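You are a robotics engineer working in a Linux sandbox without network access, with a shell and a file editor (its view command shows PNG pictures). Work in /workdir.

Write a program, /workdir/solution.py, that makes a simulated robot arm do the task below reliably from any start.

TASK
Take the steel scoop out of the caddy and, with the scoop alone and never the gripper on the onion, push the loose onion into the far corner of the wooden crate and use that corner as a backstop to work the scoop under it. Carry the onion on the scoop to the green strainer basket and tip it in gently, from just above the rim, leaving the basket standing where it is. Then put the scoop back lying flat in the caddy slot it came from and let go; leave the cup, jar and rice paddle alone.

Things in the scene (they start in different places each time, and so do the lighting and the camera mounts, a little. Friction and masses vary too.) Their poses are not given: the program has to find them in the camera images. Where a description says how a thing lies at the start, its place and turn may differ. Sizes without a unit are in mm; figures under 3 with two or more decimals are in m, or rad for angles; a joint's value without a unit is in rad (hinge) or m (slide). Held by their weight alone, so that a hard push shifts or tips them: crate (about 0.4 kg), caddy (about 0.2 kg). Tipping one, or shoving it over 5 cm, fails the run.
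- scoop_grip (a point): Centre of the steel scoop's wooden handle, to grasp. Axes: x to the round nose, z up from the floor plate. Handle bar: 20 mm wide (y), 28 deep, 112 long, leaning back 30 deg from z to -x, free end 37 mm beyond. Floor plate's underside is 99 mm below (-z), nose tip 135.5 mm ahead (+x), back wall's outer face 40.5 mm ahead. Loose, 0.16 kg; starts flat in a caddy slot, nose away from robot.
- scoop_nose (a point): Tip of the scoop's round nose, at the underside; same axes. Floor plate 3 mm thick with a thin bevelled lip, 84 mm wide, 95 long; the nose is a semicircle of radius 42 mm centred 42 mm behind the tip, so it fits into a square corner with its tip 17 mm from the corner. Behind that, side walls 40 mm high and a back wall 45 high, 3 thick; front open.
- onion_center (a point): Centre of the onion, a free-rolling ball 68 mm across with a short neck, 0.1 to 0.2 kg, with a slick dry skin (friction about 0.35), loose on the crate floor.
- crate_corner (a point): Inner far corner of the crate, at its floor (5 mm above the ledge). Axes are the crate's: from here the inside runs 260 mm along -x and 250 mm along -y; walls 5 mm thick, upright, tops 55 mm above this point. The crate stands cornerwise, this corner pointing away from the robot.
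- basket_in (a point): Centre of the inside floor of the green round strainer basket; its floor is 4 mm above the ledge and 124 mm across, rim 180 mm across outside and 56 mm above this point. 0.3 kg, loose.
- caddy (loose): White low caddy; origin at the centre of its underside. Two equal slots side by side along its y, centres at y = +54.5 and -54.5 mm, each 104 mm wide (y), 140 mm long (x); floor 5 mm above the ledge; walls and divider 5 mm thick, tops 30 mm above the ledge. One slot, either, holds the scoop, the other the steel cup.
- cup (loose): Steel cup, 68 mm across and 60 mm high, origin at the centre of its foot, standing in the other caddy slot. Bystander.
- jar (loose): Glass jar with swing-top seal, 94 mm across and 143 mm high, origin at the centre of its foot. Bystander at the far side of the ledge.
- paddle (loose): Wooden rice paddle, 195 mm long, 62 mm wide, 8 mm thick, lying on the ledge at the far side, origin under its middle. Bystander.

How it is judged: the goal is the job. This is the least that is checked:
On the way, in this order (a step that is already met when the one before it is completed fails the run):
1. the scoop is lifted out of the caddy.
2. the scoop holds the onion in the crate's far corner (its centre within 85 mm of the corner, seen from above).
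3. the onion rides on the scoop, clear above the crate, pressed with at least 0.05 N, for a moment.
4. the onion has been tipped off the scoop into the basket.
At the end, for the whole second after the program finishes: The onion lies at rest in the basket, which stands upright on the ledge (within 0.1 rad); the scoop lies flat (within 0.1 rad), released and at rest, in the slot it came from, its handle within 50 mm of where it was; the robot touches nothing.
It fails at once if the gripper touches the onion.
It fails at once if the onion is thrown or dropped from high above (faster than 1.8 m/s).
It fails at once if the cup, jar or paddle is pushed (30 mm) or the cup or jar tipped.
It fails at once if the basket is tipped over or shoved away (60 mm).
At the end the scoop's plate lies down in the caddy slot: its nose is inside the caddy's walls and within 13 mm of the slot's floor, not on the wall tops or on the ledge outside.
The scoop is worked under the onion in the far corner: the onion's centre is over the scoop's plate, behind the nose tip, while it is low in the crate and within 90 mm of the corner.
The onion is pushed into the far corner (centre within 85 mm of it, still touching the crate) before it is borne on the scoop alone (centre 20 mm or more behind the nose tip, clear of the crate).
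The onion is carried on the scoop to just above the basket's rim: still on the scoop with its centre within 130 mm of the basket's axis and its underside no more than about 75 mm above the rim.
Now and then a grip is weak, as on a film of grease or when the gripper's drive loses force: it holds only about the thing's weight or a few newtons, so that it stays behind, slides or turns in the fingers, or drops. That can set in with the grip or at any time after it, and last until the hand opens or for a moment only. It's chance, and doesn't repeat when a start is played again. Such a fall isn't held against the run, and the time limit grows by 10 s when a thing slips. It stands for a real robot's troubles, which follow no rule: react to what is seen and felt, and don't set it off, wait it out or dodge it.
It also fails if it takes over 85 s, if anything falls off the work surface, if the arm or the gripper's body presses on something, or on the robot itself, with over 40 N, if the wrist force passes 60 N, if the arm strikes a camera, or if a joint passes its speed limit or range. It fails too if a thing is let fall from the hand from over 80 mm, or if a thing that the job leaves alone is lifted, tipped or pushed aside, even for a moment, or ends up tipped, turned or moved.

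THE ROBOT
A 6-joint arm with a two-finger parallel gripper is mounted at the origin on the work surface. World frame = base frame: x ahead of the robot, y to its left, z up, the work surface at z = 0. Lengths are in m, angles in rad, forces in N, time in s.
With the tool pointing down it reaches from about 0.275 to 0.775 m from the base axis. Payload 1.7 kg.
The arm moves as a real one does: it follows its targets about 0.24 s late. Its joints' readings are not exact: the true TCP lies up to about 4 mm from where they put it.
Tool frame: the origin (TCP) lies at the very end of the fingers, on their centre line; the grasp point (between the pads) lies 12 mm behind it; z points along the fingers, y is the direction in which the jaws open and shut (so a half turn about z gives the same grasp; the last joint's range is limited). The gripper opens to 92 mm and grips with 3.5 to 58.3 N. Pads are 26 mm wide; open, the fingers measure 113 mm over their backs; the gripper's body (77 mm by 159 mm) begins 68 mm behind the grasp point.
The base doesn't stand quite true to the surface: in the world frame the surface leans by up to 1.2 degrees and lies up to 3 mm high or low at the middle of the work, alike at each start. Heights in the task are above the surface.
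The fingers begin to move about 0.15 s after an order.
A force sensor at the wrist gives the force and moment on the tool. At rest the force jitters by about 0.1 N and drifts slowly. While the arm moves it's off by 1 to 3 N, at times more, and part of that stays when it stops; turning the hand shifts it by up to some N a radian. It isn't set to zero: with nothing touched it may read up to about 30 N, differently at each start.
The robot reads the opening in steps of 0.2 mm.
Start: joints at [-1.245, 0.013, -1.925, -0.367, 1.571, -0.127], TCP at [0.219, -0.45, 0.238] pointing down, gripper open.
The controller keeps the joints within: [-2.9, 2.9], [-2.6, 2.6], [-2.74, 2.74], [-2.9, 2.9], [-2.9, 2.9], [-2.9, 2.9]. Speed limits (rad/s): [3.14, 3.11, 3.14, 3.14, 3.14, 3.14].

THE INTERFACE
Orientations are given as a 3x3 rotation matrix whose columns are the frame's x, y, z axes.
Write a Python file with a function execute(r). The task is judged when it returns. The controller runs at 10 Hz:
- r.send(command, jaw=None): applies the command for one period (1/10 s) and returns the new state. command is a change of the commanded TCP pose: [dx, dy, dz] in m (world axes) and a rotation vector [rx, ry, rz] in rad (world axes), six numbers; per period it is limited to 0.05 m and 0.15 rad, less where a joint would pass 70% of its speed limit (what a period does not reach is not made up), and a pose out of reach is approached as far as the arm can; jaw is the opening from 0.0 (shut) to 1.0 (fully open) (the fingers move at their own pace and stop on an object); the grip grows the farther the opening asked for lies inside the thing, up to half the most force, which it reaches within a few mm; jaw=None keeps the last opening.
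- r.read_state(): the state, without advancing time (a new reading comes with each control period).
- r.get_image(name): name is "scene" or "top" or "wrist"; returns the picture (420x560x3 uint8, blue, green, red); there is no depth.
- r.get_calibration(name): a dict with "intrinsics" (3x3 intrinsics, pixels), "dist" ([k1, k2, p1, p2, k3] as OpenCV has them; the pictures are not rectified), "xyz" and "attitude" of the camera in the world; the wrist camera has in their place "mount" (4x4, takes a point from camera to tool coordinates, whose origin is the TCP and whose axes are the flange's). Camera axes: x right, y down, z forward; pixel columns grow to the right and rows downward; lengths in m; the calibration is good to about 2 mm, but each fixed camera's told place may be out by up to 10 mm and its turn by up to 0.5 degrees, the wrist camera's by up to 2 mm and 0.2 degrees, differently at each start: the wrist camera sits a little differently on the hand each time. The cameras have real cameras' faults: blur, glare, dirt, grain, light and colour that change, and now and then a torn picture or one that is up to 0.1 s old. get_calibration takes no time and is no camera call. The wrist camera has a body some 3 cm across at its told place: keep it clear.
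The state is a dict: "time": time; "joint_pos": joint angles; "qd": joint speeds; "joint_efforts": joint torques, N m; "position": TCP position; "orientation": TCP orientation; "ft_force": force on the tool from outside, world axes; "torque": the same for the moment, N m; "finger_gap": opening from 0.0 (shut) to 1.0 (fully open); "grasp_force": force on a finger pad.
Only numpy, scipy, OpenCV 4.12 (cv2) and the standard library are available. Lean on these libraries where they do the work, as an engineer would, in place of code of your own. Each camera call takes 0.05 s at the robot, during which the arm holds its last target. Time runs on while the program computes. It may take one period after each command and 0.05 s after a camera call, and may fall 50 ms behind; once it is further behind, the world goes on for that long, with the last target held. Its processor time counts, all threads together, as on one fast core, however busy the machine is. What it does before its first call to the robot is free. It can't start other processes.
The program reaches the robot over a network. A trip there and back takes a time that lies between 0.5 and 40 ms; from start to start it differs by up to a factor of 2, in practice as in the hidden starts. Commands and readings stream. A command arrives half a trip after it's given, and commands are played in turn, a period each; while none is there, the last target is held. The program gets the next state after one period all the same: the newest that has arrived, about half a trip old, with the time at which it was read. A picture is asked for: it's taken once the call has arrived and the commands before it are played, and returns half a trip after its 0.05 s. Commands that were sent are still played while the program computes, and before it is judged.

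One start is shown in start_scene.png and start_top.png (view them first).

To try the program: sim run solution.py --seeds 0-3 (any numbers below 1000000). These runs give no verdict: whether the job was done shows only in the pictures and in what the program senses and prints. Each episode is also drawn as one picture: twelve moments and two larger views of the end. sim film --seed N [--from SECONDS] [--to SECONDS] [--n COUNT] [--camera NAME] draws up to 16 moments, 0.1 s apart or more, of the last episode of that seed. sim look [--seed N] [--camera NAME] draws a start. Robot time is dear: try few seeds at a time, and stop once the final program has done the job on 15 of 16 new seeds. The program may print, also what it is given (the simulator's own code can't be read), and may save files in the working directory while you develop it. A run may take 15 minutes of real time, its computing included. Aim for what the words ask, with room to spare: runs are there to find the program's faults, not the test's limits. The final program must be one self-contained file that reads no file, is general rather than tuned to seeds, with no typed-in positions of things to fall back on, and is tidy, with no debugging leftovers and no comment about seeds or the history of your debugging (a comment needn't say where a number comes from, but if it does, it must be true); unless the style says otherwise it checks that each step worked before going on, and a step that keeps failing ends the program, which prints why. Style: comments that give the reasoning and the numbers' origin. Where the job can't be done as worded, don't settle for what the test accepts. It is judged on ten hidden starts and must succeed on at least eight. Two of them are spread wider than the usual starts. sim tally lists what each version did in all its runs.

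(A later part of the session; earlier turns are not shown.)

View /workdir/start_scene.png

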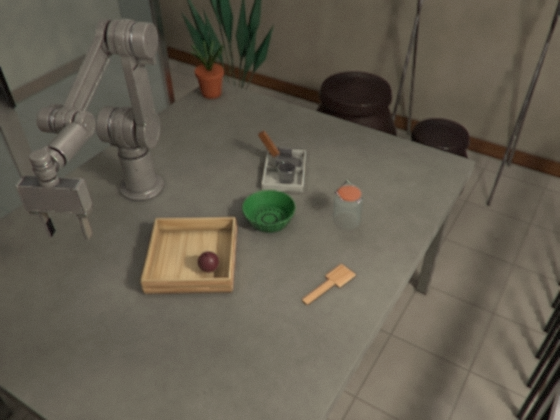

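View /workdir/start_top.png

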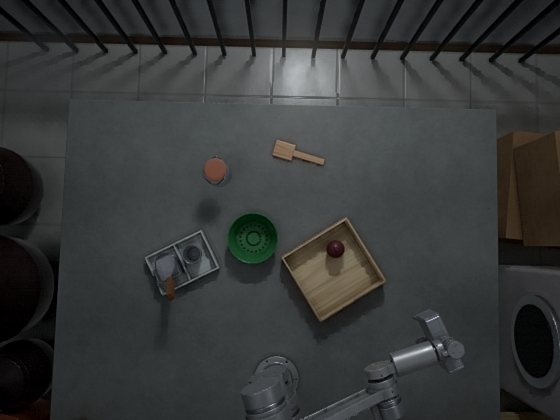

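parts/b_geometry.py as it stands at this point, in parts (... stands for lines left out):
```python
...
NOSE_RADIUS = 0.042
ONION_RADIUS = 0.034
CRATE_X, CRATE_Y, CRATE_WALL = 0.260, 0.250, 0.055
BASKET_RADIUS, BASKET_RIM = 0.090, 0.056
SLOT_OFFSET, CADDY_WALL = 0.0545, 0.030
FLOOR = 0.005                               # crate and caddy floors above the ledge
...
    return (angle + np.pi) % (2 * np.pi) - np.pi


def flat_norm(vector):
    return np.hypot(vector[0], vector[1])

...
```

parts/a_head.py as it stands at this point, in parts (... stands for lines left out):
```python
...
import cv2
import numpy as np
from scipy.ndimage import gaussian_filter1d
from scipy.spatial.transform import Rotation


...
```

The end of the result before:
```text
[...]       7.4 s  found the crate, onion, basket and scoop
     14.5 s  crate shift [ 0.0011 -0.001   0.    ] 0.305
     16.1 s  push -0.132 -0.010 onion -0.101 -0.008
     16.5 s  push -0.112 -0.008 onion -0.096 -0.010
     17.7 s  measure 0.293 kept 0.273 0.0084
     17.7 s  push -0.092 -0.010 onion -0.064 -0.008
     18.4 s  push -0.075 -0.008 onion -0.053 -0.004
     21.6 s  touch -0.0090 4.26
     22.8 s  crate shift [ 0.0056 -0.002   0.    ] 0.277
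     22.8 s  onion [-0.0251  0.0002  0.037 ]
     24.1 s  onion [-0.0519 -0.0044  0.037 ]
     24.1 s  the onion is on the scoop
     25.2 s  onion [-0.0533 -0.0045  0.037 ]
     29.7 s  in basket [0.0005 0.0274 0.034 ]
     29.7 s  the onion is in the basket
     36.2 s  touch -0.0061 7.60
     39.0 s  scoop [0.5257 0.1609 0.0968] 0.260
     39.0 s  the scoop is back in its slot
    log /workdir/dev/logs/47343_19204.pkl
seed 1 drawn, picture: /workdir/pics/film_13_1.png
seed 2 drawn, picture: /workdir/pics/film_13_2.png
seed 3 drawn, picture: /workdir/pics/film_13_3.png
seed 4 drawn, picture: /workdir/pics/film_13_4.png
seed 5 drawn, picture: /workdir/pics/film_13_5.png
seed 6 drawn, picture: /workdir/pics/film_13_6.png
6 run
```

```bash
cd /workdir; cat > dev/lib.py <<'E'
import glob,pickle,time,os
exec(''.join(open(f).read() for f in sorted(glob.glob('parts/[a-f]_*.py')))); DEBUG=0
np.set_printoptions(precision=4,suppress=True,linewidth=200)
class FakeArm:
    def __init__(s,st): s.state=st
    tool=Arm.tool; gap=Arm.gap
def mkview(cal,shot):
    n,im,s=shot;T=pose(s['position']);T[:3,:3]=s['orientation']
    if n!='wrist':
        C=pose(cal[n]['xyz']);C[:3,:3]=cal[n]['attitude'];return View(im,cal[n],C)
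    return View(im,cal[n],T@cal[n]['mount'],gripper_boxes(T,s['finger_gap']*.092))
def overlay(im,v,X,o=None,k=2,col=(0,255,0)):
    o=o or SCOOP
    if k: im=cv2.resize(im,None,fx=k,fy=k)
    k=k or 2
    P=apply(X,o.points);s=v.sees(P,[(X@B,h) for B,h in o.boxes])
    for p in v.project(P[s]): cv2.circle(im,tuple(((p+.5)*k-.5).round().astype(int)),1,col,-1)
    return im
def tile(ims,n):
    ims=list(ims)
    while len(ims)%n: ims.append(ims[0]*0)
    cv2.imwrite('dev/m.png',np.vstack([np.hstack(ims[i:i+n]) for i in range(0,len(ims),n)]))
E
cat > dev/t4.py <<'E'
exec(open('dev/lib.py').read())
ims=[]
for f in sorted(glob.glob('dev/logs/*_19[12]*')):
    cal,log,shots=pickle.load(open(f,'rb'));D=[];last=0
    for sh in shots:
        if sh[0]!='wrist' or sh[2]['grasp_force']<20: continue
        j=Job.__new__(Job);j.arm=FakeArm(sh[2]);j.held=np.linalg.inv(Job.grasp(deg(15)));v=mkview(cal,sh)
        sc,h=j.fit_hold(v,(0.003,0.003,0.15),rounds=2,budget=2500)
        d=apply(np.linalg.inv(j.held)@h,NOSE)-NOSE;T=j.arm.tool()
        px=np.abs(v.project(apply(T@h,SCOOP.points))-v.project(apply(T@j.held,SCOOP.points)))[:36].mean(0)[1]
        D.append((sh[2]['time'],sc,d[0]*1e3,d[2]*1e3,px))
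        if (np.linalg.norm(d)>.0045 or sc<.23) and sh[2]['time']>last+1: ims.append(overlay(sh[1],v,T@h)[60:760,370:730]);last=sh[2]['time'];print(f,np.array(D[-1]))
    D=np.array(D);print(f,len(D),'min',D.min(0)[1:],'med',np.median(D,0)[1:],'max',D.max(0)[1:])
tile(ims[:12],6)
E
python3 dev/t4.py
```

View /workdir/dev/m.png

```text
dev/logs/43449_19173.pkl [11.6667  0.2361 -2.2281 -5.0806  5.1476]
dev/logs/43449_19173.pkl [17.6583  0.2315  1.9314  9.2798  7.2251]
dev/logs/43449_19173.pkl [31.      0.2409 -1.1758 -4.8691  3.97  ]
dev/logs/43449_19173.pkl [32.6333  0.2087 -2.2934 -7.5821  6.4733]
dev/logs/43449_19173.pkl [34.0083  0.2086 -2.4089 -8.7525  7.1118]
dev/logs/43449_19173.pkl [35.3083  0.2172 -1.0455 -4.8243  3.8206]
dev/logs/43449_19173.pkl 33 min [ 0.2086 -2.4089 -8.7525  0.3391] med [ 0.2434 -1.0639 -1.213   2.3769] max [0.3106 1.9314 9.2798 7.2251]
dev/logs/43786_19170.pkl 23 min [ 0.2758 -1.4102  0.2738  0.2198] med [ 0.3017 -0.8174  2.328   0.5858] max [0.3513 1.0686 4.3124 3.1601]
dev/logs/44226_19111.pkl 22 min [ 0.2767 -1.3445 -0.5446  0.127 ] med [ 0.3155 -0.7645  1.0045  0.74  ] max [0.3417 0.5066 3.8574 2.5451]
dev/logs/44832_19200.pkl [13.5417  0.3541  1.0899  6.0037  4.4158]
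dev/logs/44832_19200.pkl [25.4083  0.3429  2.5368  6.7426  6.8728]
dev/logs/44832_19200.pkl [26.7     0.3437  2.5368  6.7426  6.8728]
dev/logs/44832_19200.pkl [28.      0.3442  2.5368  6.7426  6.8728]
dev/logs/44832_19200.pkl 27 min [ 0.299  -1.9134 -0.0064  0.3372] med [ 0.3427 -0.9704  3.2622  1.2422] max [0.3871 2.5368 6.7426 6.8728]
dev/logs/44929_19169.pkl 23 min [ 0.2367 -1.6367 -0.2985  0.127 ] med [ 0.2781 -0.632   2.1486  0.6901] max [0.3224 0.252  3.933  2.1121]
dev/logs/46290_19171.pkl 24 min [ 0.2843 -1.4585 -0.3946  0.1278] med [ 0.3084 -0.8224  0.9264  0.5273] max [0.3832 0.6553 1.8708 1.4621]
dev/logs/47343_19204.pkl [16.9917  0.2768  1.1172  8.2548  5.6076]
dev/logs/47343_19204.pkl 24 min [ 0.2405 -1.5569  0.6684  0.0756] med [ 0.2741 -0.2629  2.6084  1.0667] max [0.2975 1.1172 8.2548 5.6076]
```

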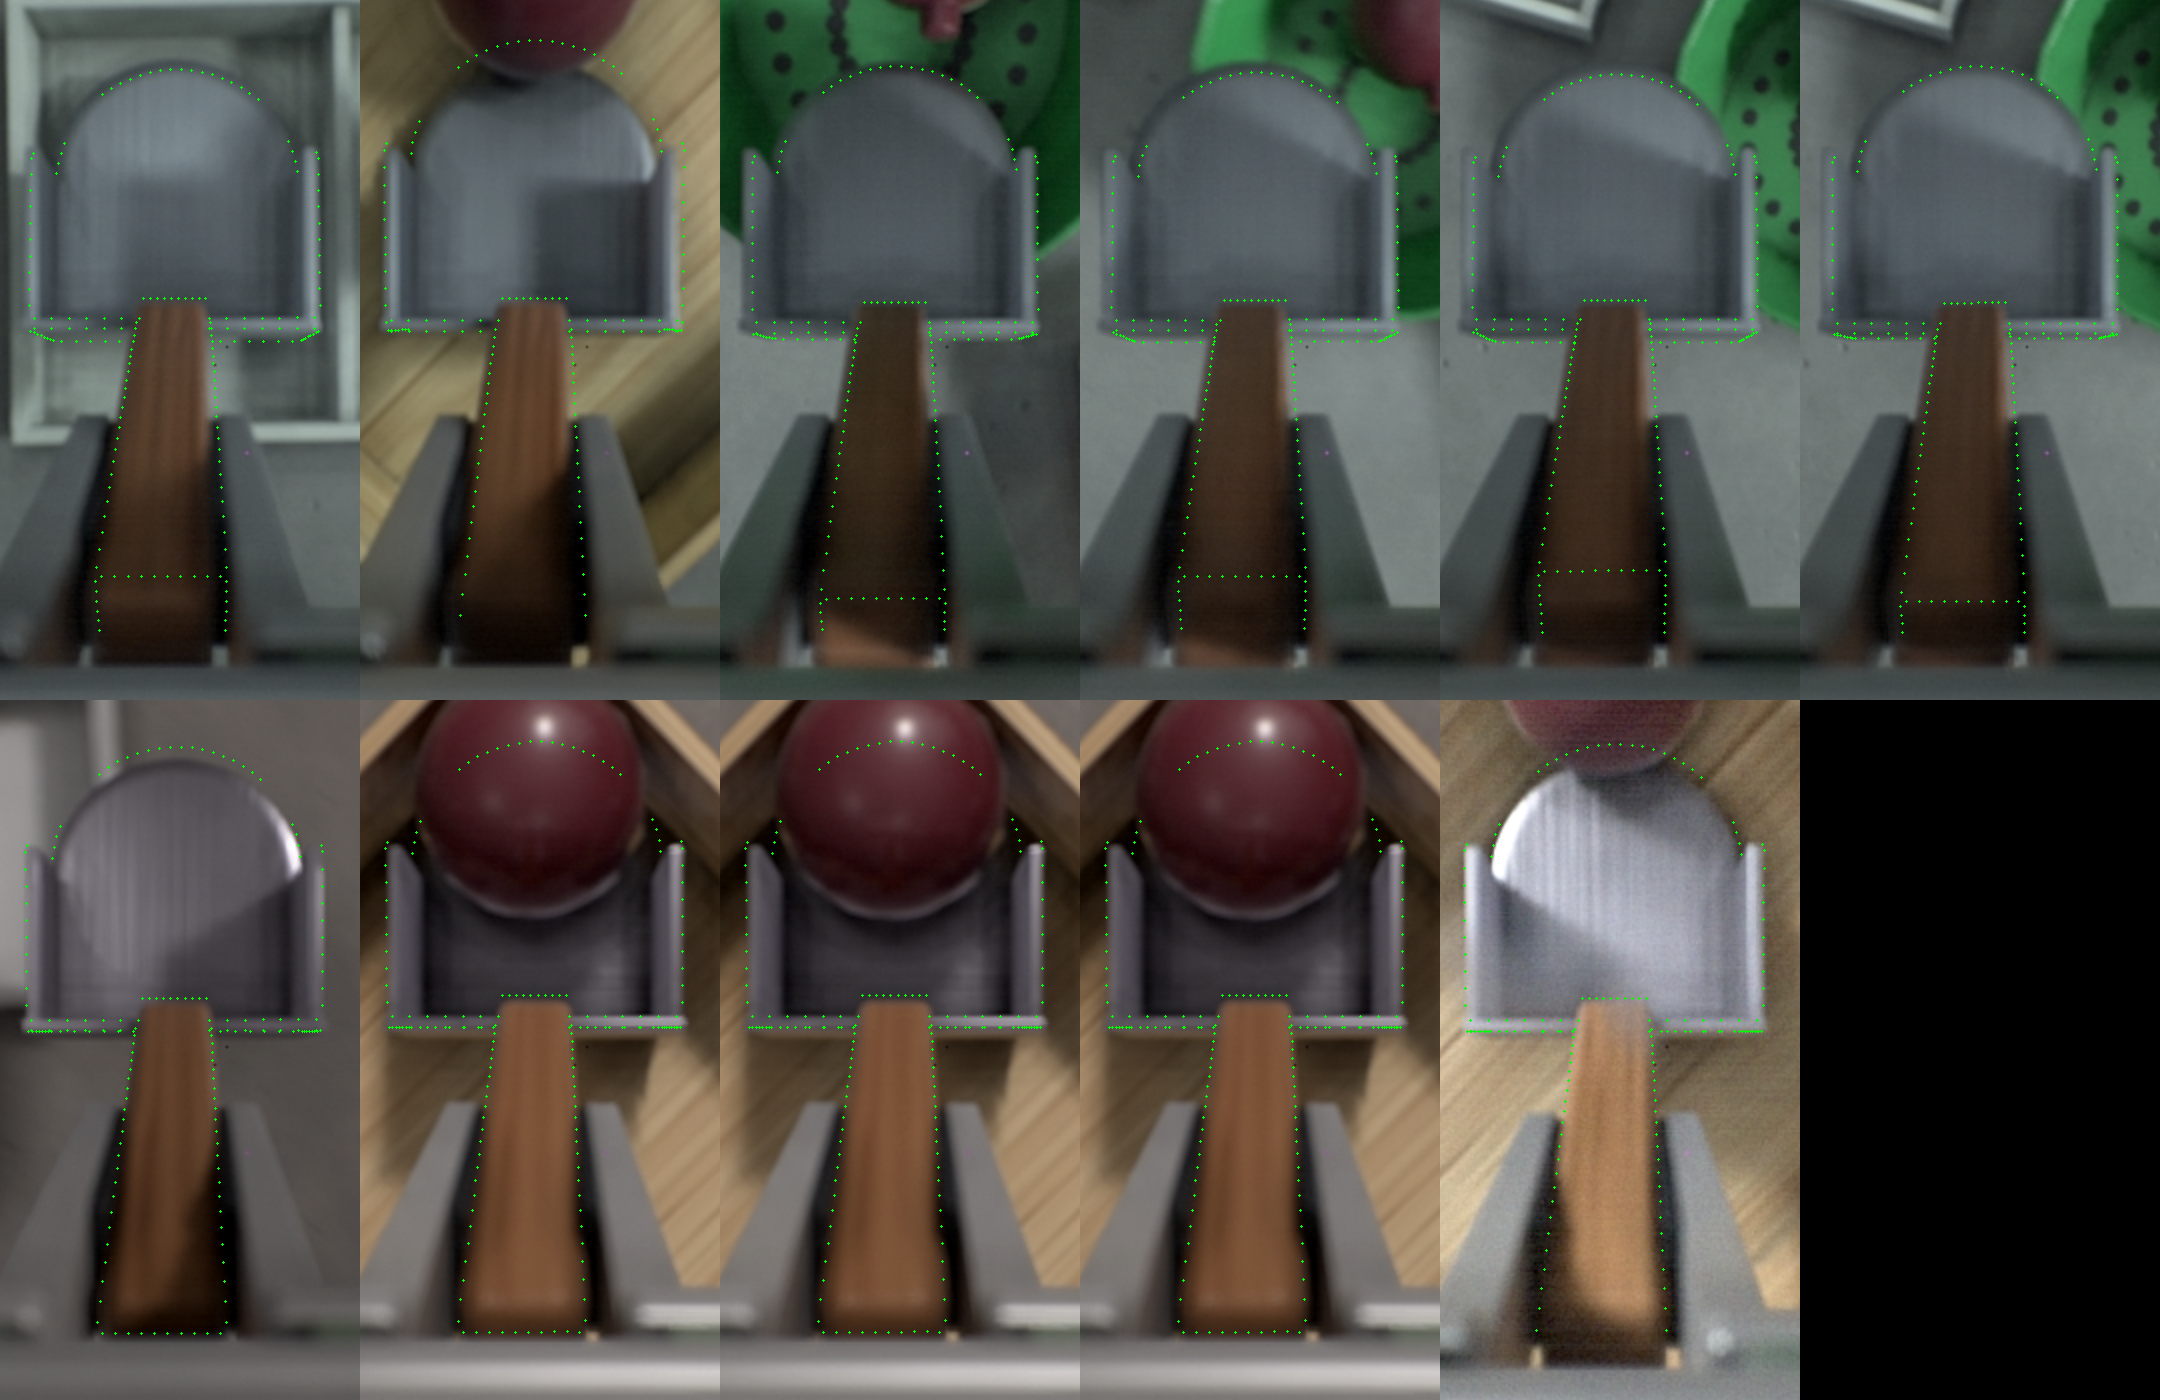

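```bash
cd /workdir; python3 - <<'E'
p='parts/c_vision.py'; s=open(p).read()
s=s.replace('''    outline.solid(pose((back + 0.042, 0, base + 0.0015)), (0.042, w - 0.004, 0.0015))
''','''    outline.solid(pose(((back + front) / 2, 0, base + 0.0015)), ((front - back) / 2, w, 0.0015))
    outline.solid(pose((front, 0, base + 0.0015)), (0.7 * w, 0.7 * w, 0.0015))
''')
s=s.replace('''    def sample(self, pixels):''','''    def ray(self, pixel):
        xy = cv2.undistortPoints(np.array([[pixel]], float), self.K, self.dist).ravel()
        return unit(self.camera[:3, :3] @ (*xy, 1))

    def sample(self, pixels):''')
a=s.index('def fit(view'); b=s.index('def resting')
s=s[:a]+'''def fit(views, outline, place, spans, boxes=(), rounds=4, budget=3000):
    """Find the parameters, within +-spans, that lay `place(parameters)` on the pictures' edges.

    Each round scores a whole grid of at most `budget` parameter sets (so it
    cannot be caught by the nearest wrong edge), then centres a finer grid on
    the best.  Returns the pose and its mean edge score.
    """
    spans = np.array(spans, float)
    n, reach = len(spans), 40
    side = min(int(budget ** (1 / n) - 1) // 2, 20)
    grid = (np.indices([2 * side + 1] * n).reshape(n, -1).T / side - 1).astype(np.float32)
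    best, score = np.zeros(n), 0.0
    for _ in range(rounds):
        T = place(best)
        nudges = [place(best + 0.01 * step) @ np.linalg.inv(T) for step in np.diag(spans)]
        slopes, tables = [], []
        for view in views:
            found = edge_profiles(view, outline, T, reach, boxes)
            if found is None:
                return T, 0.0
            points, normals, table = found
            pixels = view.project(points)
            slopes.append([100 * ((view.project(apply(N, points)) - pixels) * normals).sum(1) for N in nudges])
            tables.append(table)
        slopes, table = np.hstack(slopes).astype(np.float32), np.vstack(tables).astype(np.float32)
        # Blur the table to the grid's pitch, so that no edge falls between its nodes.
        pitch = np.sqrt((slopes ** 2).sum(0).mean()) / side
        table = gaussian_filter1d(table, max(0.6 * pitch, 0.5), axis=1)
        columns = np.clip(2 * (grid @ slopes + reach) + 0.5, 0, 4 * reach).astype(int)
        scores = table.ravel()[columns + table.shape[1] * np.arange(len(table))].mean(1)
        best, score = best + spans * grid[scores.argmax()], scores.max()
        spans *= min(1.5 / side, 0.5)
    return place(best), float(score)


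'''+s[b:]
s=s.replace("return fit(view, outline, lambda p: shifted(facing","return fit([view], outline, lambda p: shifted(facing")
s=s.replace('''def gripper_boxes''','''def find_handle(view, near, span):
    """Rays through the middle and two ends of the reddest narrow thing within `span` of `near`.

    The handle is redder than the crate's wood and, unlike the onion, not purple.
    """
    redness = view.channels @ RED - 1.5 * np.maximum(view.channels @ PURPLE - view.neutral - 0.1, 0)
    scale = view.K[0, 0] / np.linalg.norm(near - view.eye)                 # pixels per metre
    redness = cv2.GaussianBlur(redness.astype(np.float32), (0, 0), 0.002 * scale)
    # Green is very low in redness, but must not make its surroundings look high.
    redness = np.maximum(redness, np.median(redness[::8, ::8]))
    narrow = cv2.morphologyEx(redness, cv2.MORPH_TOPHAT, np.ones((int(0.055 * scale),) * 2))
    rows, columns = np.indices(narrow.shape)
    x, y = view.project(near)
    narrow[np.hypot(columns - x, rows - y) > span * scale] = 0
    peak = np.unravel_index(cv2.GaussianBlur(narrow, (0, 0), 0.008 * scale).argmax(), narrow.shape)
    require(narrow[peak] > 0.05, "the scoop's handle is not seen")
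    labels = cv2.connectedComponents((narrow > 0.55 * narrow[peak]).astype(np.uint8))[1]
    pixels = np.column_stack([columns[labels == labels[peak]], rows[labels == labels[peak]]])
    middle, along = pixels.mean(0), np.linalg.eigh(np.cov(pixels.T))[1][:, 1]
    return [view.ray(middle + k * along) for k in (0, -20, 20)]


def fit_fallen_scoop(views, handles):
    """The scoop in any attitude, from two views and the handle's rays in each.

    The views give the handle's place and line.  That leaves which end is
    which and the turn about the handle, and those are tried in turn.
    """
    across = [np.eye(3) - np.outer(rays[0], rays[0]) for rays in handles]
    middle = np.linalg.solve(sum(across), sum(A @ view.eye for A, view in zip(across, views)))
    line = unit(np.cross(*(np.cross(rays[1], rays[2]) for rays in handles)))
    trials = []
    for axis in (line, -line):
        aligned = Rotation.align_vectors([axis], [HANDLE_AXIS])[0].as_matrix()
        for spin in deg(np.arange(0, 360, 15)):
            T = pose(middle)
            T[:3, :3] = rot(spin * axis) @ aligned
            T = T @ pose(0.015 * HANDLE_AXIS)
            if apply(T, RIM)[:, 2].min() > -0.05:                          # not deep in the ledge
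                trials.append(fit(views, SCOOP, adrift(T), (0.02, 0.12, 0.12), rounds=1, budget=400))
    trials.sort(key=lambda trial: -trial[1])
    fits = [fit(views, SCOOP, adrift(T), (0.008, 0.1, 0.1, 0.15, 0.006, 0.006), rounds=7, budget=800)
            for T, _ in trials[:6]]
    return max(fits, key=lambda f: f[1])


def adrift(T):
    """Parameters for a scoop near pose T: slide along the handle, turns, shifts across it."""
    handle = pose(pitch=-HANDLE_LEAN)

    def place(p):
        along, pitch, roll, spin, x, y = np.pad(p, (0, 6 - len(p)))
        return T @ handle @ pose((x, y, along), spin, pitch, roll) @ handle.T
    return place


def gripper_boxes''')
open(p,'w').write(s)

p='parts/b_geometry.py'; s=open(p).read()
s=s.replace('''def flat_norm''','''def unit(vector):
    return vector / np.linalg.norm(vector)


def flat_norm''')
s+='''# Points round the plate's underside, for clearance checks.
RIM = np.array([(x, y, HEEL[2]) for x in np.linspace(HEEL[0], NOSE[0] - NOSE_RADIUS, 4)
                for y in (-NOSE_RADIUS, NOSE_RADIUS)] + [HEEL]
               + [NOSE + NOSE_RADIUS * (heading(a) - (1, 0, 0)) for a in deg([-60, -30, 0, 30, 60])])


'''
open(p,'w').write(s)

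p='parts/d_overview.py'; s=open(p).read()
s=s.replace('''    """Rough poses of the crate (far corner), basket and caddy, and the scoop's slot (+1 or -1).

    The least scores accepted are about half of those in dim or glaring pictures.''','''    """Rough poses of the crate (far corner), basket and caddy, the scoop's slot (+1 or -1),
    and points on the other wood-coloured things (the paddle and the jar's seal).

    The least scores accepted are about half of those in dim or glaring pictures.''')
s=s.replace('''    # The caddy is about as grey''','''    others = plan.points[cv2.GaussianBlur(wood, (0, 0), 2) > 0.15]
    others = others[np.abs(apply(np.linalg.inv(crate), others) - CRATE_MIDDLE)[:, :2].max(1) > 0.17]

    # The caddy is about as grey''')
s=s.replace("    return crate, pose(basket + 0.004 * UP), caddy, slot","    others = others[np.linalg.norm(others - apply(in_slot(caddy, slot), (0, 0, -0.05)), axis=1) > 0.09]\n    return crate, pose(basket + 0.004 * UP), caddy, slot, others[::5, :2]")
open(p,'w').write(s)
p='parts/b_geometry.py'; s=open(p).read()
s=s.replace("BASKET_RADIUS, BASKET_RIM =","CRATE_MIDDLE = np.array([-CRATE_X / 2, -CRATE_Y / 2, 0])       # from the far corner\nBASKET_RADIUS, BASKET_RIM =")
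open(p,'w').write(s)

p='parts/e_arm.py'; s=open(p).read()
s=s.replace('''    return reachable(*(route(u) for u in np.linspace(0, 1, 13)))''','''    """In reach all the way, with no joint having to wrap round."""
    angles = [joints(route(u)) for u in np.linspace(0, 1, 13)[1:]]
    return all(q is not None for q in angles) and np.abs(np.diff(angles, axis=0)).max() < 0.7''')
s=s.replace("deg([17, 10, 25, 0, 35, -10])","deg([17, 10, 25, 0, 35, -10, 45, -20])")
open(p,'w').write(s)
p='parts/a_head.py'; s=open(p).read()
s=s.replace("from scipy.spatial.transform","from scipy.spatial.distance import cdist\nfrom scipy.spatial.transform")
open(p,'w').write(s)
E
cat > parts/f_job.py <<'E'
# --------------------------------------------------------------------------
# The job.
# --------------------------------------------------------------------------
GRASP_POINT = -0.010 * HANDLE_AXIS          # a little low on the handle: less leverage on the pads
PADS = pose((0, 0, -PAD_DEPTH))             # the grasp point in the tool frame
OPENING = 0.064                             # about 20 mm clear on each side of the handle
SEAT = HEEL + (0.003 + ONION_RADIUS) * np.array([1, 0, 1])     # the onion's centre at the back wall
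CRUISE = 0.095          # underside above the ledge in transit: 30 mm over the cup, basket and crate
PUSH_HEIGHT = 0.006     # lip above the crate floor: it rolls the onion along, too high to get under it
PUSH_END = 0.075        # nose from the corner: the cornered onion's centre is at 48 mm, its skin 20 behind that
THRUST_END = 0.019      # the nose would meet the walls at 17 mm
WEDGE_PITCH = deg(3)    # as flat as is safe if the lip, not the heel, is to be lowest
CARRY_PITCH = deg(-11)  # nose up: keeps the onion at the back wall up to 1.9 m/s^2 of braking
POUR_PITCH = deg(24)    # above the skin's friction angle (19 deg), in case the neck stops it rolling
ABOARD = 0.010          # with its centre this far behind the tip, the onion is on the flat of the plate
SCOOP_SEEN = 0.2        # edge score; a true fit was measured at 0.24 to 0.39


class Slip(Exception):
    """The scoop has moved in the fingers, or left them."""


def grasp(lean):
    """The tool in the scoop's frame, jaws across the handle's width."""
    return tool_frame(GRASP_POINT, 0, lean) @ np.linalg.inv(PADS)


def pitch_of(scoop):
    return np.arctan2(-scoop[2, 0], scoop[2, 2])


class Job:
    def __init__(self, robot):
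        self.arm = Arm(robot)
        self.held = None                    # the scoop in the tool frame, while it is gripped
        self.loaded = False                 # the onion is on the scoop
        self.delivered = False              # the onion is in the basket

    def say(self, text):
        print(f"{self.arm.state['time']:5.1f} s  {text}")

    # ---- Finding things ---------------------------------------------------

    def view_from(self, tool):
        self.arm.move(tool, swing=True, speed=0.45)
        self.arm.settle()
        return self.arm.look(frames=3)

    def corner_frame(self):
        """At the far corner's floor, x along the diagonal and out of the crate."""
        return self.crate @ pose(yaw=np.pi / 4)

    def survey(self):
        """Rough places from above; then each from the wrist, which shares the arm's errors."""
        arm = self.arm
        self.crate, basket, caddy, self.slot, self.bystanders = overview(arm.look("top", 3))

        view = self.view_from(arm.viewpoint(apply(self.crate, CRATE_MIDDLE) + CRATE_WALL * UP,
                                            bearing(self.corner_frame()[:3, 0]), 0.43))
        self.crate, score = fit([view], CRATE, resting(self.crate, CRATE_MIDDLE),
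                                (0.03, 0.03, 0.015, 0.06), budget=15000, rounds=5)
        require(score > 0.2, "the wrist camera does not find the crate")
        self.crate_start = self.crate
        require(self.see_onion_in_crate(view), "no onion in the crate")

        view = self.view_from(arm.viewpoint(basket[:3, 3] + BASKET_RIM * UP, bearing(basket[:3, 3]), 0.36))
        basket, score = fit([view], BASKET, resting(basket), (0.03, 0.03, 0.025))
        require(score > 0.2, "the wrist camera does not find the basket")

        view = self.view_scoop(in_slot(caddy, self.slot))
        self.caddy, score = fit([view], CADDY, resting(caddy), (0.03, 0.03, 0.015, 0.06), budget=30000, rounds=5)
        require(score > 0.2, "the wrist camera does not find the caddy")
        self.home = in_slot(self.caddy, self.slot)
        require(self.see_scoop_flat(view, self.home), "no scoop in the caddy")

        # The basket's soft colour edge tells its height badly: take that from the ledge.
        self.basket = basket[:3, 3] * (1, 1, 0) + (self.ledge(basket[:3, 3]) + 0.004) * UP
        # The more the hand leans, the better the camera sees past the nose, but the further the
        # wrist swings back towards the base when the nose is raised in a near corner.
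        self.lean = next((lean for lean in deg([15, 10, 5]) if reachable(*(
            self.corner_pose(-THRUST_END - 0.01, 0, z, CARRY_PITCH) @ grasp(lean)
            for z in (0.02, 0.06, 0.11)))), 0.0)
        self.say("found the crate, onion, basket and scoop")

    def ledge(self, points):
        """The ledge's height, interpolated between where the crate and the caddy stand."""
        a, b = apply(self.crate_start, CRATE_MIDDLE) - FLOOR * UP, self.caddy[:3, 3]
        return a[2] + (b[2] - a[2]) * ((points - a)[..., :2] @ (b - a)[:2]) / flat_norm(b - a) ** 2

    def relief(self, points, margin):
        """How high above the ledge the things stand at these places, each widened by `margin`."""
        height = np.zeros(len(points))
        wall = (np.abs(apply(np.linalg.inv(self.crate), points) - CRATE_MIDDLE) + CRATE_MIDDLE)[:, :2].max(1)
        height[wall < 0] = FLOOR
        height[abs(wall - 0.0025) < 0.0025 + margin] = FLOOR + CRATE_WALL
        x, y, _ = apply(np.linalg.inv(self.caddy), points).T
        height[(abs(x) < 0.075 + margin) & (abs(y) < 0.112 + margin)] = CADDY_WALL
        height[(abs(x) < 0.07 + margin) & (abs(y + self.slot * SLOT_OFFSET) < 0.045 + margin)] = 0.065   # cup
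        height[flat_norm((points - self.basket).T) < BASKET_RADIUS + margin] = 0.004 + BASKET_RIM
        if not self.loaded:                 # 55 mm takes in the neck
            height[flat_norm((points - self.onion).T) < 0.055 + margin] = 0.1
        if len(self.bystanders):            # known only from the top camera, hence the wide berth
            height[cdist(points[:, :2], self.bystanders).min(1) < 0.04 + margin] = 0.15
        return height

    def view_scoop(self, guess):
        """Look from just above the handle's end, along the way the fingers will come."""
        tools = [guess @ tool_frame(0.085 * HANDLE_AXIS + (0.01, 0, 0.005), 0, lean)
                 for lean in deg([25, 15, 5, -5, -15])]
        tool = next((T for T in tools if passable(path(self.arm.goal, T, swing=True))), None)
        require(tool is not None, "the scoop is out of reach")
        return self.view_from(tool)

    def see_scoop_flat(self, view, guess):
        """Look for the scoop standing flat near `guess`, and note where."""
        self.scoop, score = fit([view], SCOOP, resting(guess, (0.07, 0, 0)), (0.025, 0.015, 0.001, 0.15),
                                budget=7000, rounds=5)
        if DEBUG: self.say(f"scoop {self.scoop[:3,3]} {score:.3f}")
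        return score > SCOOP_SEEN

    def track_crate(self, view):
        """Follow the crate, which slides a little when pushed.  Returns how far it has gone."""
        place = resting(self.crate)
        crate, score = fit([view], CRATE, lambda p: place(np.insert(p, 2, 0)), (0.025, 0.025, 0.05),
                           self.scoop_boxes(), budget=7000)
        if score > 0.22:
            self.crate = crate
        if DEBUG: self.say(f"crate shift {self.crate[:3,3]-self.crate_start[:3,3]} {score:.3f}")
        return flat_norm(self.crate[:3, 3] - self.crate_start[:3, 3])

    def see_onion_in_crate(self, view, near=None):
        """Look for the onion on the crate's floor, near a place or anywhere, and note where."""
        centre, span = (apply(self.crate, CRATE_MIDDLE), 0.15) if near is None else (near, 0.05)
        onion = find_onion(view, centre * (1, 1, 0) + (self.crate[2, 3] + ONION_RADIUS) * UP, span)
        if onion is None or np.abs(apply(np.linalg.inv(self.crate), onion) - CRATE_MIDDLE).max() > CRATE_X / 2:
            return False
        self.onion = onion
        return True

    def see_onion_in_basket(self, view):
        view.blockers += self.scoop_boxes()
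        onion = find_onion(view, self.basket + ONION_RADIUS * UP, 0.06)
        if DEBUG: self.say(f"in basket {None if onion is None else onion-self.basket}")
        if onion is not None and flat_norm(onion - self.basket) < 0.065:
            self.onion, self.delivered = onion, True
        return self.delivered

    def onion_depth(self, view):
        """How far the onion's centre is behind the nose tip; -inf if it is not seen there."""
        scoop = self.arm.tool() @ self.held
        onion = find_onion(view, apply(scoop, SEAT + (0.035, 0, 0)), 0.045, scoop[:3, 2])
        if onion is None:
            return -np.inf
        x, y, _ = apply(np.linalg.inv(scoop), onion)
        if DEBUG: self.say(f"onion depth {NOSE[0]-x:.4f} {y:.4f}")
        return NOSE[0] - x if abs(y) < 0.03 else -np.inf

    # ---- Holding the scoop ------------------------------------------------

    def scoop_boxes(self):
        return [] if self.held is None else [(self.arm.tool() @ self.held @ T, half) for T, half in SCOOP.boxes]

    def scoop_goal(self):
        return self.arm.goal @ self.held

    def tool_for(self, scoop):
        return scoop @ np.linalg.inv(self.held)

    def route(self, scoop, swing=False):
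        return path(self.arm.goal, self.tool_for(scoop), apply(self.held, NOSE), swing)

    def carry(self, scoop, swing=False, watched=False, **limits):
        """Move the held scoop to a pose; if `watched`, look at the hold twice a second.

        A picture makes the motion stutter, so none is taken with the onion aboard.
        """
        for i, tool in enumerate(self.arm.waypoints(self.route(scoop, swing), **limits), 1):
            self.arm.step(tool)
            if watched and i % 4 == 0:
                self.check_hold()

    def watch_grip(self):
        """Run every period: the handle is at least 20 mm thick and a sound grip reads 29 N."""
        if self.arm.gap() < 0.014 or self.arm.state["grasp_force"] < 12:
            raise Slip("the grip is weak or gone")
        if np.linalg.norm(self.arm.state["ft_force"] - self.free_force) > 25:
            self.arm.halt()
            raise Failure("the scoop ran into something")

    def fit_hold(self, view, spans, turn=0.0, slide=0.0, **effort):
        """Score, turn in the fingers (nose down) and tool-frame pose of the held scoop.

        Between flat pads it can only turn about the jaw axis and slide in
        their plane; the sideways freedom takes up the camera mount's error.
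        """
        tool = self.arm.tool()

        def place(p):
            p = np.pad(p, (0, 4 - len(p)))
            shift = pose((p[2], p[1], p[3] + slide), pitch=-p[0] - turn)
            return tool @ PADS @ shift @ np.linalg.inv(PADS) @ self.held
        scoop, score = fit([view], SCOOP, place, spans, **effort)
        held = np.linalg.inv(tool) @ scoop
        return score, -rotvec(held[:3, :3] @ self.held[:3, :3].T)[1], held

    def hold_is_sound(self, view):
        """Whether the scoop is where it was gripped.

        Only the turn is fitted: it scatters by about a degree, and a slide along the handle shows as one too.
        """
        score, turn, _ = self.fit_hold(view, (0.25, 0.002), rounds=2, budget=1000)
        if DEBUG > 1: self.say(f"hold {score:.3f} {np.degrees(turn):.1f}")
        return score > SCOOP_SEEN and abs(turn) < deg(3)

    def check_hold(self):
        """Look at the scoop in the hand; raise Slip if it has moved.  Returns the view."""
        view = self.arm.look()
        if not self.hold_is_sound(view):
            view = self.arm.look(frames=3)  # the picture may have been torn
            if not self.hold_is_sound(view):
                raise Slip("the scoop has moved in the fingers")
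        return view

    def measure_hold(self, view):
        """Score and tool-frame pose of the scoop, wherever in the fingers it has gone."""
        spans = (0.1, 0.002, 0.005, 0.008)
        trials = [(self.fit_hold(view, spans, turn, slide, rounds=1, budget=700)[0], turn, slide)
                  for turn in deg(np.arange(-20, 71, 10)) for slide in (0, 0.015, 0.03, 0.045)]
        score, turn, held = max((self.fit_hold(view, spans, turn, slide, budget=700)
                                 for _, turn, slide in sorted(trials)[-5:]), key=lambda f: f[0])
        if DEBUG: self.say(f"measure {score:.3f} {np.degrees(turn):.1f} {apply(np.linalg.inv(held), PADS[:3,3])-GRASP_POINT}")
        return score, held

    def grip(self, tool):
        """Come in along the fingers and close on the handle of the scoop last seen."""
        arm = self.arm
        arm.step(gap=OPENING)
        arm.move(tool @ pose((0, 0, -0.065)), swing=True)
        arm.move(tool, speed=0.15)
        arm.settle()
        self.free_force = arm.force(2)
        arm.wait(7, gap=0.0)
        self.held = np.linalg.inv(tool) @ self.scoop
        arm.watch = self.watch_grip

    def working_grasp(self):
        """The tool pose for gripping the flat-standing scoop for work, or None if out of reach."""
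        tools = (self.scoop @ grasp(lean) for lean in self.lean - deg([0, 5, 10]))
        return next((T for T in tools if reachable(T, shifted(T, CRUISE * UP), T @ pose((0, 0, -0.065)))), None)

    def pick_up(self):
        tool = self.working_grasp()
        require(tool is not None, "the scoop is out of reach")
        self.grip(tool)
        # A trial lift, so low that a weak grip only lets the scoop sink back flat.
        self.carry(shifted(self.scoop_goal(), 0.014 * UP))
        self.arm.wait(3)
        self.check_hold()
        self.say("holding the scoop")

    def touch_down(self, travel, threshold=1.2, stride=0.0006):
        """Lower until the scoop is felt to touch, and stay there.  False if it never does.

        At 6 mm/s the force reading is good to about 0.4 N.
        """
        arm = self.arm
        arm.settle()
        free, start = arm.force(2)[2], arm.goal
        sag = arm.tool()[2, 3] - start[2, 3]
        for depth in np.arange(stride, travel, stride):
            arm.step(shifted(start, -depth * UP))
            if arm.state["ft_force"][2] - free > threshold:
                # The command is ahead of the arm by its lag: take that back, and a little
                # more, as the contact is stiff (about 8 N/mm).
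                arm.step(shifted(start, (arm.tool()[2, 3] - sag - start[2, 3] + 0.0005) * UP))
                arm.wait(2)
                if DEBUG: self.say(f"touch {arm.goal[2,3]-start[2,3]:.4f} {arm.state['ft_force'][2]-free:.2f}")
                return True
        return False

    def lift(self, watched=True):
        """Straight up to cruising height."""
        scoop = self.scoop_goal()
        rise = self.ledge(scoop[:3, 3]) + CRUISE - apply(scoop, SCOOP.points)[:, 2].min()
        if rise > 0.005:
            self.carry(shifted(scoop, rise * UP), watched=watched, speed=0.16)

    def let_go(self):
        """Open, and draw the fingers off until they are above the handle's end."""
        arm = self.arm
        self.held, arm.watch = None, None
        arm.wait(5, gap=OPENING)
        arm.move(arm.goal @ pose((0, 0, -0.09)), speed=0.25)
        if arm.goal[2, 3] < 0.155:
            arm.move(shifted(arm.goal, (0.17 - arm.goal[2, 3]) * UP))

    # ---- The onion --------------------------------------------------------

    def corner_pose(self, x, y, z, pitch):
        """The scoop pointing at the far corner, its nose tip given in the corner frame."""
        return self.corner_frame() @ scoop_frame((x, y, z), 0, pitch)

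    def fits_in_crate(self, scoop):
        x, y, z = (apply(np.linalg.inv(self.crate) @ scoop, RIM) - CRATE_MIDDLE).T
        inside = (abs(x) < CRATE_X / 2 - 0.005) & (abs(y) < CRATE_Y / 2 - 0.005)
        return (inside | (z > CRATE_WALL + 0.01)).all()

    def push_pose(self, x, onion_y, start, pitch):
        """The scoop with its nose at x along the push: it flattens out and closes on the diagonal."""
        to_go = max(-PUSH_END - x, 0)
        share = min(to_go / max(-PUSH_END - start, 0.02), 1)
        # Keeping a little outside the onion steers it towards the diagonal.
        return self.corner_pose(x, np.clip(1.3 * onion_y, -0.8 * to_go, 0.8 * to_go), PUSH_HEIGHT,
                                WEDGE_PITCH + (pitch - WEDGE_PITCH) * np.sqrt(share))

    def plan_push(self):
        """Where the push starts, and the least pitch with which arm and scoop have room."""
        x, y, _ = apply(np.linalg.inv(self.corner_frame()), self.onion)
        start = x - ONION_RADIUS - 0.014
        for pitch in deg(np.arange(12, 50, 4)):
            poses = [self.push_pose(s, y, start, pitch) for s in np.linspace(start, -PUSH_END, 12)]
            tools = [self.tool_for(S) for S in poses]
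            if (all(map(self.fits_in_crate, poses)) and reachable(*tools)
                    and passable(self.route(shifted(poses[0], (CRUISE - FLOOR - PUSH_HEIGHT) * UP), True))):
                return start, y, pitch
        raise Failure("there is no room to get the scoop behind the onion")

    def get_behind_onion(self):
        self.lift()
        for _ in range(3):
            start, y, pitch = self.plan_push()
            entry, expected = self.push_pose(start, y, start, pitch), self.onion
            self.carry(shifted(entry, (CRUISE - FLOOR - PUSH_HEIGHT) * UP), swing=True, watched=True, speed=0.45)
            self.arm.settle()
            view = self.check_hold()
            self.track_crate(view)
            if not self.see_onion_in_crate(view):
                require(any(self.see_onion_in_crate(self.arm.look(name, 3)) for name in ("top", "scene")),
                        "the onion is not in the crate")
            if flat_norm(self.onion - expected) < 0.008:
                self.carry(entry, watched=True, speed=0.16)
                return start, y, pitch
        raise Failure("the onion does not lie still")

    def push_to_corner(self):
        """Roll the onion into the far corner at 50 mm/s, watching it.  True if it got there."""
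        x, y, pitch = self.get_behind_onion()
        start, onion_y = x, y
        while x < -PUSH_END:
            for _ in range(4):
                x = min(x + 0.005, -PUSH_END)
                y += np.clip(onion_y - y, -0.003, 0.003)
                self.arm.step(self.tool_for(self.push_pose(x, y, start, pitch)))
            if self.see_onion_in_crate(self.check_hold(), self.onion):
                onion_x, onion_y, _ = apply(np.linalg.inv(self.corner_frame()), self.onion)
                if DEBUG>1: self.say(f"push {x:.3f} {y:.3f} onion {onion_x:.3f} {onion_y:.3f}")
                if onion_x < x - 0.015:
                    return False            # it has got past the nose
        require(self.touch_down(PUSH_HEIGHT + 0.012), "the crate's floor was not felt")
        # The touch tells the floor's height better than the camera did.
        self.floor = apply(np.linalg.inv(self.crate) @ self.scoop_goal(), NOSE)[2]
        self.see_onion_in_crate(self.check_hold(), self.onion)
        if DEBUG: self.say(f"cornered {apply(np.linalg.inv(self.corner_frame()), self.onion)}")
        return flat_norm(self.onion - self.crate[:3, 3]) < 0.07

    def work_under(self):
        """Slide the plate under the cornered onion.  True if the onion is aboard.

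        Wedging the onion up takes about as much force as the crate's friction
        gives (2 N), so a slow push drags the crate along.  In a brisk stroke
        the crate's inertia holds it for the instant that is needed.
        """
        stroke = self.route(self.corner_pose(-THRUST_END, 0, self.floor, WEDGE_PITCH))
        self.arm.step(stroke(0.5))
        self.arm.step(stroke(1.0))
        self.arm.settle()
        view = self.check_hold()
        shift = self.track_crate(view)
        self.loaded = self.onion_depth(view) > ABOARD
        # Another stroke like the last must not take the crate past its 50 mm.
        require(self.loaded or shift < 0.025, "the crate slides away instead of holding the onion")
        return self.loaded

    def raise_nose(self):
        """Rock back, heel just off the floor, to roll the onion to the back wall.  True if it did."""
        scoop = self.scoop_goal()
        nose = apply(scoop, NOSE)
        nose[2] = max(nose[2], apply(scoop, RIM)[:, 2].min() + 0.003 + (NOSE - HEEL)[0] * np.sin(-CARRY_PITCH))
        self.carry(scoop_frame(nose, bearing(scoop[:3, 0]), CARRY_PITCH), speed=0.1)
        self.arm.settle()
        for _ in range(4):
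            depth = self.onion_depth(self.check_hold())
            if depth > NOSE_RADIUS:         # between the side walls
                return True
            self.arm.wait(2)
        # The neck can prop it short of the wall; it then leans backwards and is safe all the same.
        self.loaded = depth > 0.03
        return self.loaded

    def back_out(self):
        """Draw back nose down, low over the floor, so that the onion stays in the crate."""
        x, y, _ = apply(np.linalg.inv(self.corner_frame()) @ self.scoop_goal(), NOSE)
        self.carry(self.corner_pose(min(x, -0.1), y, PUSH_HEIGHT, POUR_PITCH), speed=0.1)
        self.arm.wait(3)
        self.see_onion_in_crate(self.check_hold())

    def load_onion(self):
        for _ in range(3):
            if (self.loaded or self.push_to_corner() and self.work_under()) and self.raise_nose():
                self.say("the onion is on the scoop")
                return
            self.say("the onion is not on the scoop; trying again")
            self.back_out()
        raise Failure("the onion would not go on the scoop")

    def pour_poses(self, yaw):
        """Over the basket: arriving, level just above the rim, and tipped.

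        The nose stops short of the middle, leaving the onion room to drop in
        ahead of it; tipped, the plate still clears the rim by about 8 mm.
        """
        nose = self.basket + BASKET_RIM * UP - 0.010 * heading(yaw)
        arrive = CRUISE - 0.004 - BASKET_RIM + (NOSE - HEEL)[0] * np.sin(-CARRY_PITCH)
        return [scoop_frame(nose + z * UP, yaw, pitch)
                for z, pitch in ((arrive, CARRY_PITCH), (0.014, deg(-2)), (-0.022, POUR_PITCH))]

    def deliver(self):
        scoop = self.scoop_goal()
        rise = max(self.ledge(scoop[:3, 3]) + CRUISE - apply(scoop, HEEL)[2], 0)
        # Rising, the nose draws away from the crate's walls.
        self.carry(shifted(scoop, rise * (UP - 0.08 * heading(bearing(scoop[:3, 0])))), speed=0.15)
        if self.onion_depth(self.check_hold()) < ABOARD:
            self.loaded = False
            return
        # A near basket can only be reached from the side, with the handle towards the crate.
        for turn in deg(np.arange(0, 111, 10)):
            arrive, level, tipped = self.pour_poses(bearing(self.basket) + turn)
            if passable(self.route(arrive, True)) and reachable(self.tool_for(level), self.tool_for(tipped)):
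                break
        self.carry(arrive, swing=True, speed=0.3, acceleration=0.6)
        self.check_hold()
        self.carry(level, speed=0.1)
        self.carry(tipped, speed=0.1, acceleration=0.25)
        for _ in range(5):
            self.arm.wait(4)
            if self.see_onion_in_basket(self.check_hold()):
                break
        require(self.delivered or any(self.see_onion_in_basket(self.arm.look(name, 3)) for name in ("top", "scene")),
                "the onion is not seen in the basket")
        self.loaded = False
        self.say("the onion is in the basket")

    # ---- Putting the scoop back -------------------------------------------

    def put_back(self):
        self.lift()
        self.carry(shifted(self.home, (CRUISE - FLOOR) * UP), swing=True, watched=True, speed=0.45)
        self.carry(shifted(self.home, 0.007 * UP), watched=True, speed=0.16)
        self.check_hold()
        require(self.touch_down(0.018), "the slot's floor was not felt")
        self.release_at(self.home)

    def release_at(self, spot):
        """Let go of the scoop standing at `spot`, and see how it really lies."""
        self.let_go()
        if not self.see_scoop_flat(self.view_scoop(spot), spot):
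            self.retrieve(spot[:3, 3])

    def is_home(self):
        """Whether the scoop, last seen flat, has its plate within the slot's 140 by 104 mm."""
        x, y, _ = apply(np.linalg.inv(self.caddy) @ self.scoop, RIM).T
        return self.held is None and abs(x).max() < 0.072 and abs(y - self.slot * SLOT_OFFSET).max() < 0.054

    # ---- After a slip -----------------------------------------------------

    def recover(self):
        """End with the scoop standing flat and seen, or still held well enough to go on."""
        arm = self.arm
        arm.watch = None
        last_seen = apply(arm.tool() @ self.held, (0.03, 0, -0.04))
        arm.halt()
        arm.settle()
        view = arm.look(frames=3)
        firm = arm.state["grasp_force"] > 20
        if arm.gap() > 0.014:
            if firm and self.hold_is_sound(view):
                arm.watch = self.watch_grip
                return
            score, held = self.measure_hold(view)
            if score > SCOOP_SEEN:
                self.held = held
            self.loaded = self.loaded and self.onion_depth(view) > ABOARD
            # The onion could not be put down outside the crate, so make do with the new hold.
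            if self.loaded and firm and apply(self.scoop_goal(), HEEL)[2] > self.crate[2, 3] + CRATE_WALL:
                arm.watch = self.watch_grip
                return
            self.set_down()
        else:
            self.held, self.loaded = None, False
            arm.wait(4, gap=OPENING)
            self.retrieve(last_seen)

    def free_spots(self, near, yaws):
        """Flat scoop poses with 20 mm of level floor all round, nearest first."""
        ticks = 0.025 * np.arange(-12, 13)
        for offset in sorted(itertools.product(ticks, ticks), key=flat_norm):
            for yaw in yaws:
                spot = pose(near * (1, 1, 0) + (*offset, 0), yaw)
                # The handle is included, so that the fingers will have room too.
                relief = self.relief(apply(spot, [*RIM, SEAT, (0, 0, 0)]), 0.02)
                if np.ptp(relief[:-1]) == 0 and relief[0] <= FLOOR and relief[-1] < 0.07 and spot[0, 3] > 0.15:
                    yield shifted(spot, (self.ledge(spot[:3, 3]) + relief[0] - NOSE[2]) * UP)

    def landing(self, spot, pitch):
        """Tool poses that lay the scoop, pitched as it hangs, flat at `spot`, pivoting on its lowest edge.

        The hand keeps its attitude and the scoop turns in the fingers, which
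        takes no more than about 6 N even if the grip is firm again.
        """
        edge = pose(NOSE if pitch > 0 else HEEL)
        pads = apply(np.linalg.inv(self.held), PADS[:3, 3])
        first = self.tool_for(spot @ edge @ pose(pitch=pitch) @ np.linalg.inv(edge))

        def at(u):
            scoop = spot @ edge @ pose(pitch=(1 - u) * pitch) @ np.linalg.inv(edge)
            return shifted(first, apply(scoop, pads) - apply(first, PADS[:3, 3]))
        return at

    def set_down(self, upright=False):
        """Stand the held scoop on the nearest free floor and let go; if `upright`, turn it level first."""
        arm, scoop = self.arm, self.scoop_goal()
        yaw, pitch = bearing(np.cross(scoop[:3, 1], UP)), 0.0 if upright else pitch_of(scoop)
        below = scoop_frame(apply(scoop, NOSE) * (1, 1, 0), yaw, 0)
        # Just over the crate's floor or the slot's, it goes down where it is.
        low = not upright and apply(scoop, RIM)[:, 2].min() - self.ledge(scoop[:3, 3]) < 0.04
        in_crate = shifted(below, self.crate[2, 3] * UP)
        if low and self.fits_in_crate(shifted(in_crate, -0.005 * heading(yaw))):
            spots = [shifted(in_crate, -0.003 * heading(yaw))]
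        elif not upright and flat_norm(below[:3, 3] - self.home[:3, 3]) < (0.06 if low else 0.12):
            spots = [self.home]
        else:
            low = False
            yaws = bearing(scoop[:3, 3]) + deg([0, -30, 30, -60, 60, -90, 90]) if upright else [yaw]
            spots = (spot for spot in self.free_spots(below[:3, 3], yaws) if reachable(spot @ grasp(self.lean - deg(5))))
            # Turning it over, the scoop sweeps 165 mm round the fingers.
            if upright:
                arm.move(shifted(arm.goal, (0.24 - arm.goal[2, 3]) * UP), speed=0.25)
        if not low:
            self.lift(watched=False)
        for spot in spots:
            landing = self.landing(spot, pitch)
            above = shifted(landing(0), max(0.0 if low else CRUISE, upright * (0.24 - landing(0)[2, 3])) * UP)
            if passable(landing) and passable(path(arm.goal, above, swing=True)):
                break
        else:
            raise Failure("there is nowhere to set the scoop down")
        if DEBUG: self.say(f"set down at {spot[:3,3]} low {low} pitch {np.degrees(pitch):.0f}")
        if not low:
            arm.move(above, swing=True, speed=0.3, acceleration=0.7)
        # Briskly to 12 mm short of flat; the rest by feel, as the hold is known only roughly.
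        stop = landing(1)[2, 3] + 0.012
        if landing(0)[2, 3] > stop:
            arm.move(landing(0), speed=0.12)
            for tool in arm.waypoints(landing, speed=0.06):
                if tool[2, 3] > stop:
                    arm.step(tool)
        arm.move(shifted(landing(1), 0.012 * UP), speed=0.12)
        self.touch_down(0.022, threshold=8, stride=0.001)
        self.release_at(spot)

    def retrieve(self, near):
        """Find the dropped scoop; if it is not standing flat where it can be used, stand it up."""
        arm = self.arm
        if arm.goal[2, 3] < 0.2:
            arm.move(shifted(arm.goal, (0.2 - arm.goal[2, 3]) * UP))
        target = near * (1, 1, 0) + 0.05 * UP
        first = self.view_from(arm.viewpoint(target, bearing(target), 0.42))
        rays = find_handle(first, target, 0.2)
        target = first.eye + rays[0] * (target - first.eye)[2] / rays[0][2]
        # The second view is swung about the handle's own line, which shows its slope best.
        line = unit(np.cross(np.cross(rays[1], rays[2]), UP))
        tools = []
        for swing, (start, yaw) in itertools.product(deg([28, -28, 18, -18]), [(arm.goal, 0)]):
            turn = pose(target)
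            turn[:3, :3] = rot(swing * line)
            tools.append(turn @ pose(-target) @ arm.viewpoint(target, bearing(target), 0.40))
        tool = next((T for T in tools if passable(path(arm.goal, T, swing=True))), None)
        require(tool is not None, "the dropped scoop cannot be viewed")
        second = self.view_from(tool)
        self.scoop, score = fit_fallen_scoop([first, second], [rays, find_handle(second, target, 0.09)])
        if DEBUG: self.say(f"fallen {score:.3f}\n{self.scoop}")
        require(score > SCOOP_SEEN, "the dropped scoop is not recognised")
        self.track_crate(first)
        self.locate_onion(first, second)
        if self.scoop[2, 2] > np.cos(0.08) and self.working_grasp() is not None:
            guess = pose(self.scoop[:3, 3], bearing(self.scoop[:3, 0]))
            if self.see_scoop_flat(self.view_scoop(guess), guess):
                return
        self.say("the scoop has fallen over; standing it up")
        self.grip(self.rescue_grasp())
        self.set_down(upright=True)

    def rescue_grasp(self):
        """A tool pose for gripping the fallen scoop's handle, with the hand clear of everything."""
        hand = np.array([(x, side * y, z) for x in (-0.013, 0.013) for side in (1, -1)
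                         for y in (OPENING / 2, OPENING / 2 + 0.011) for z in (0, -0.03)]
                        + [(x, y, -0.08) for x in (-0.039, 0.039) for y in (-0.08, 0, 0.08)]
                        + [(0.085, 0, -0.15)])                              # fingers, body, camera
        options = []
        for spin, lean, flip, slide in itertools.product(deg([0, 90, 180, 270]), deg(np.arange(0, 101, 10)),
                                                         (0, np.pi), (0.0, 0.02)):
            # `lean` is measured from the handle's own line, `spin` picks the pair of faces.
            relative = (pose((0, 0, 0), pitch=-HANDLE_LEAN) @ pose((0, 0, slide), spin) @ tool_frame((0, 0, 0), 0, -lean)
                        @ pose(yaw=flip) @ np.linalg.inv(PADS))
            tool = self.scoop @ relative
            points = np.vstack([apply(tool @ pose((0, 0, z)), hand) for z in (0, -0.03, -0.065)])
            clear = (points[:, 2] > self.ledge(points) + self.relief(points, 0.003) + 0.001).all()
            # The fingers should point well downwards both now and when the scoop is upright.
            steep = min(-tool[2, 2], -relative[2, 2])
            if clear and steep > 0.45:
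                options.append((steep - 0.1 * bool(flip) - slide, tool))
        for _, tool in sorted(options, key=lambda option: -option[0]):
            if reachable(tool, shifted(tool, (0.24 - tool[2, 3]) * UP)) and passable(
                    path(self.arm.goal, tool @ pose((0, 0, -0.065)), swing=True)):
                return tool
        raise Failure("the fallen scoop cannot be gripped")

    def locate_onion(self, *views):
        """After a slip the onion may be anywhere: in the basket, in the crate, or lost."""
        for view in itertools.chain(views, (self.arm.look(name, 3) for name in ("top", "scene"))):
            if self.see_onion_in_basket(view) or self.see_onion_in_crate(view):
                return True
        return False

    def run(self):
        self.survey()
        slipped = False
        for _ in range(6):
            try:
                if slipped and self.held is not None:
                    self.recover()
                if self.delivered and self.is_home():
                    self.say("the scoop is back in its slot")
                    return
                if self.held is None:
                    self.pick_up()
                if slipped and not self.delivered:
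                    view = self.check_hold()
                    self.loaded = self.loaded and self.onion_depth(view) > ABOARD
                    require(self.loaded or self.locate_onion(view), "the onion has fallen outside the crate")
                slipped = False
                if not self.delivered:
                    self.load_onion()
                    self.deliver()
                if self.delivered:
                    self.put_back()
            except Slip as slip:
                self.say(f"{slip}")
                slipped = True
        raise Failure("too many slips and retries")


def execute(r):
    job = Job(r)
    try:
        job.run()
    except Failure as reason:
        job.say(f"stopping: {reason}")
E
python3 - <<'E'
p='/workdir/parts/e_arm.py'; s=open(p).read()
s=s.replace('''    def waypoints(''','''    def halt(self):
        """Stop short: pull the command, which leads the arm, back to where the arm is."""
        watch, self.watch = self.watch, None
        route = path(self.goal, self.tool())
        periods = int(max(np.linalg.norm(route(1)[:3, 3] - self.goal[:3, 3]) / 0.035,
                          np.linalg.norm(rotvec(route(1)[:3, :3] @ self.goal[:3, :3].T)) / 0.1)) + 1
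        for i in range(periods):
            self.step(route((i + 1) / periods))
        self.watch = watch

    def waypoints(''')
open(p,'w').write(s)
E
cat > dev/t4.py <<'E'
exec(open('dev/lib.py').read())
for f in sorted(glob.glob('dev/logs/*')):
    cal,log,shots=pickle.load(open(f,'rb'));D=[];last=0
    for sh in shots:
        if sh[0]!='wrist' or sh[2]['grasp_force']<20: continue
        j=Job.__new__(Job);j.arm=FakeArm(sh[2]);j.held=np.linalg.inv(grasp(deg(15)));t=time.process_time();v=mkview(cal,sh)
        sc,turn,h=j.fit_hold(v,(0.25,0.002),rounds=2,budget=1000)
        D.append((sc,np.degrees(turn),time.process_time()-t))
    D=np.array(D);print(f,len(D),'min',D.min(0),'med',np.median(D,0),'max',D.max(0))
E
OMP_NUM_THREADS=1 python3 dev/t4.py
```

```text
dev/logs/43449_19173.pkl 33 min [ 0.2473 -0.382   0.011 ] med [0.2969 0.191  0.0122] max [0.3405 0.7639 0.0186]
dev/logs/43786_19170.pkl 23 min [ 0.2805 -0.4775  0.0114] med [0.3069 0.0955 0.0133] max [0.3606 0.4775 0.0161]
dev/logs/44226_18766.pkl 18 min [0.2918 0.0955 0.0108] med [0.3067 0.4775 0.0115] max [0.3702 5.1566 0.0133]
dev/logs/44226_19111.pkl 22 min [ 0.2753 -0.4775  0.0108] med [0.3173 0.0955 0.0117] max [0.3632 0.2865 0.0147]
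dev/logs/44832_19200.pkl 27 min [ 0.2922 -5.1566  0.0104] med [ 0.3034 -0.382   0.0115] max [0.346  0.7639 0.0129]
dev/logs/44929_19169.pkl 23 min [ 0.2453 -0.382   0.0105] med [0.2754 0.0955 0.0111] max [0.2989 0.4775 0.0123]
dev/logs/46290_19171.pkl 24 min [ 0.2755 -0.4775  0.0112] med [ 0.3118 -0.0955  0.0122] max [0.3844 0.2865 0.0132]
dev/logs/47343_19204.pkl 24 min [ 0.2299 -0.8594  0.0106] med [ 0.2696 -0.382   0.0112] max [0.3029 0.0955 0.0135]
```

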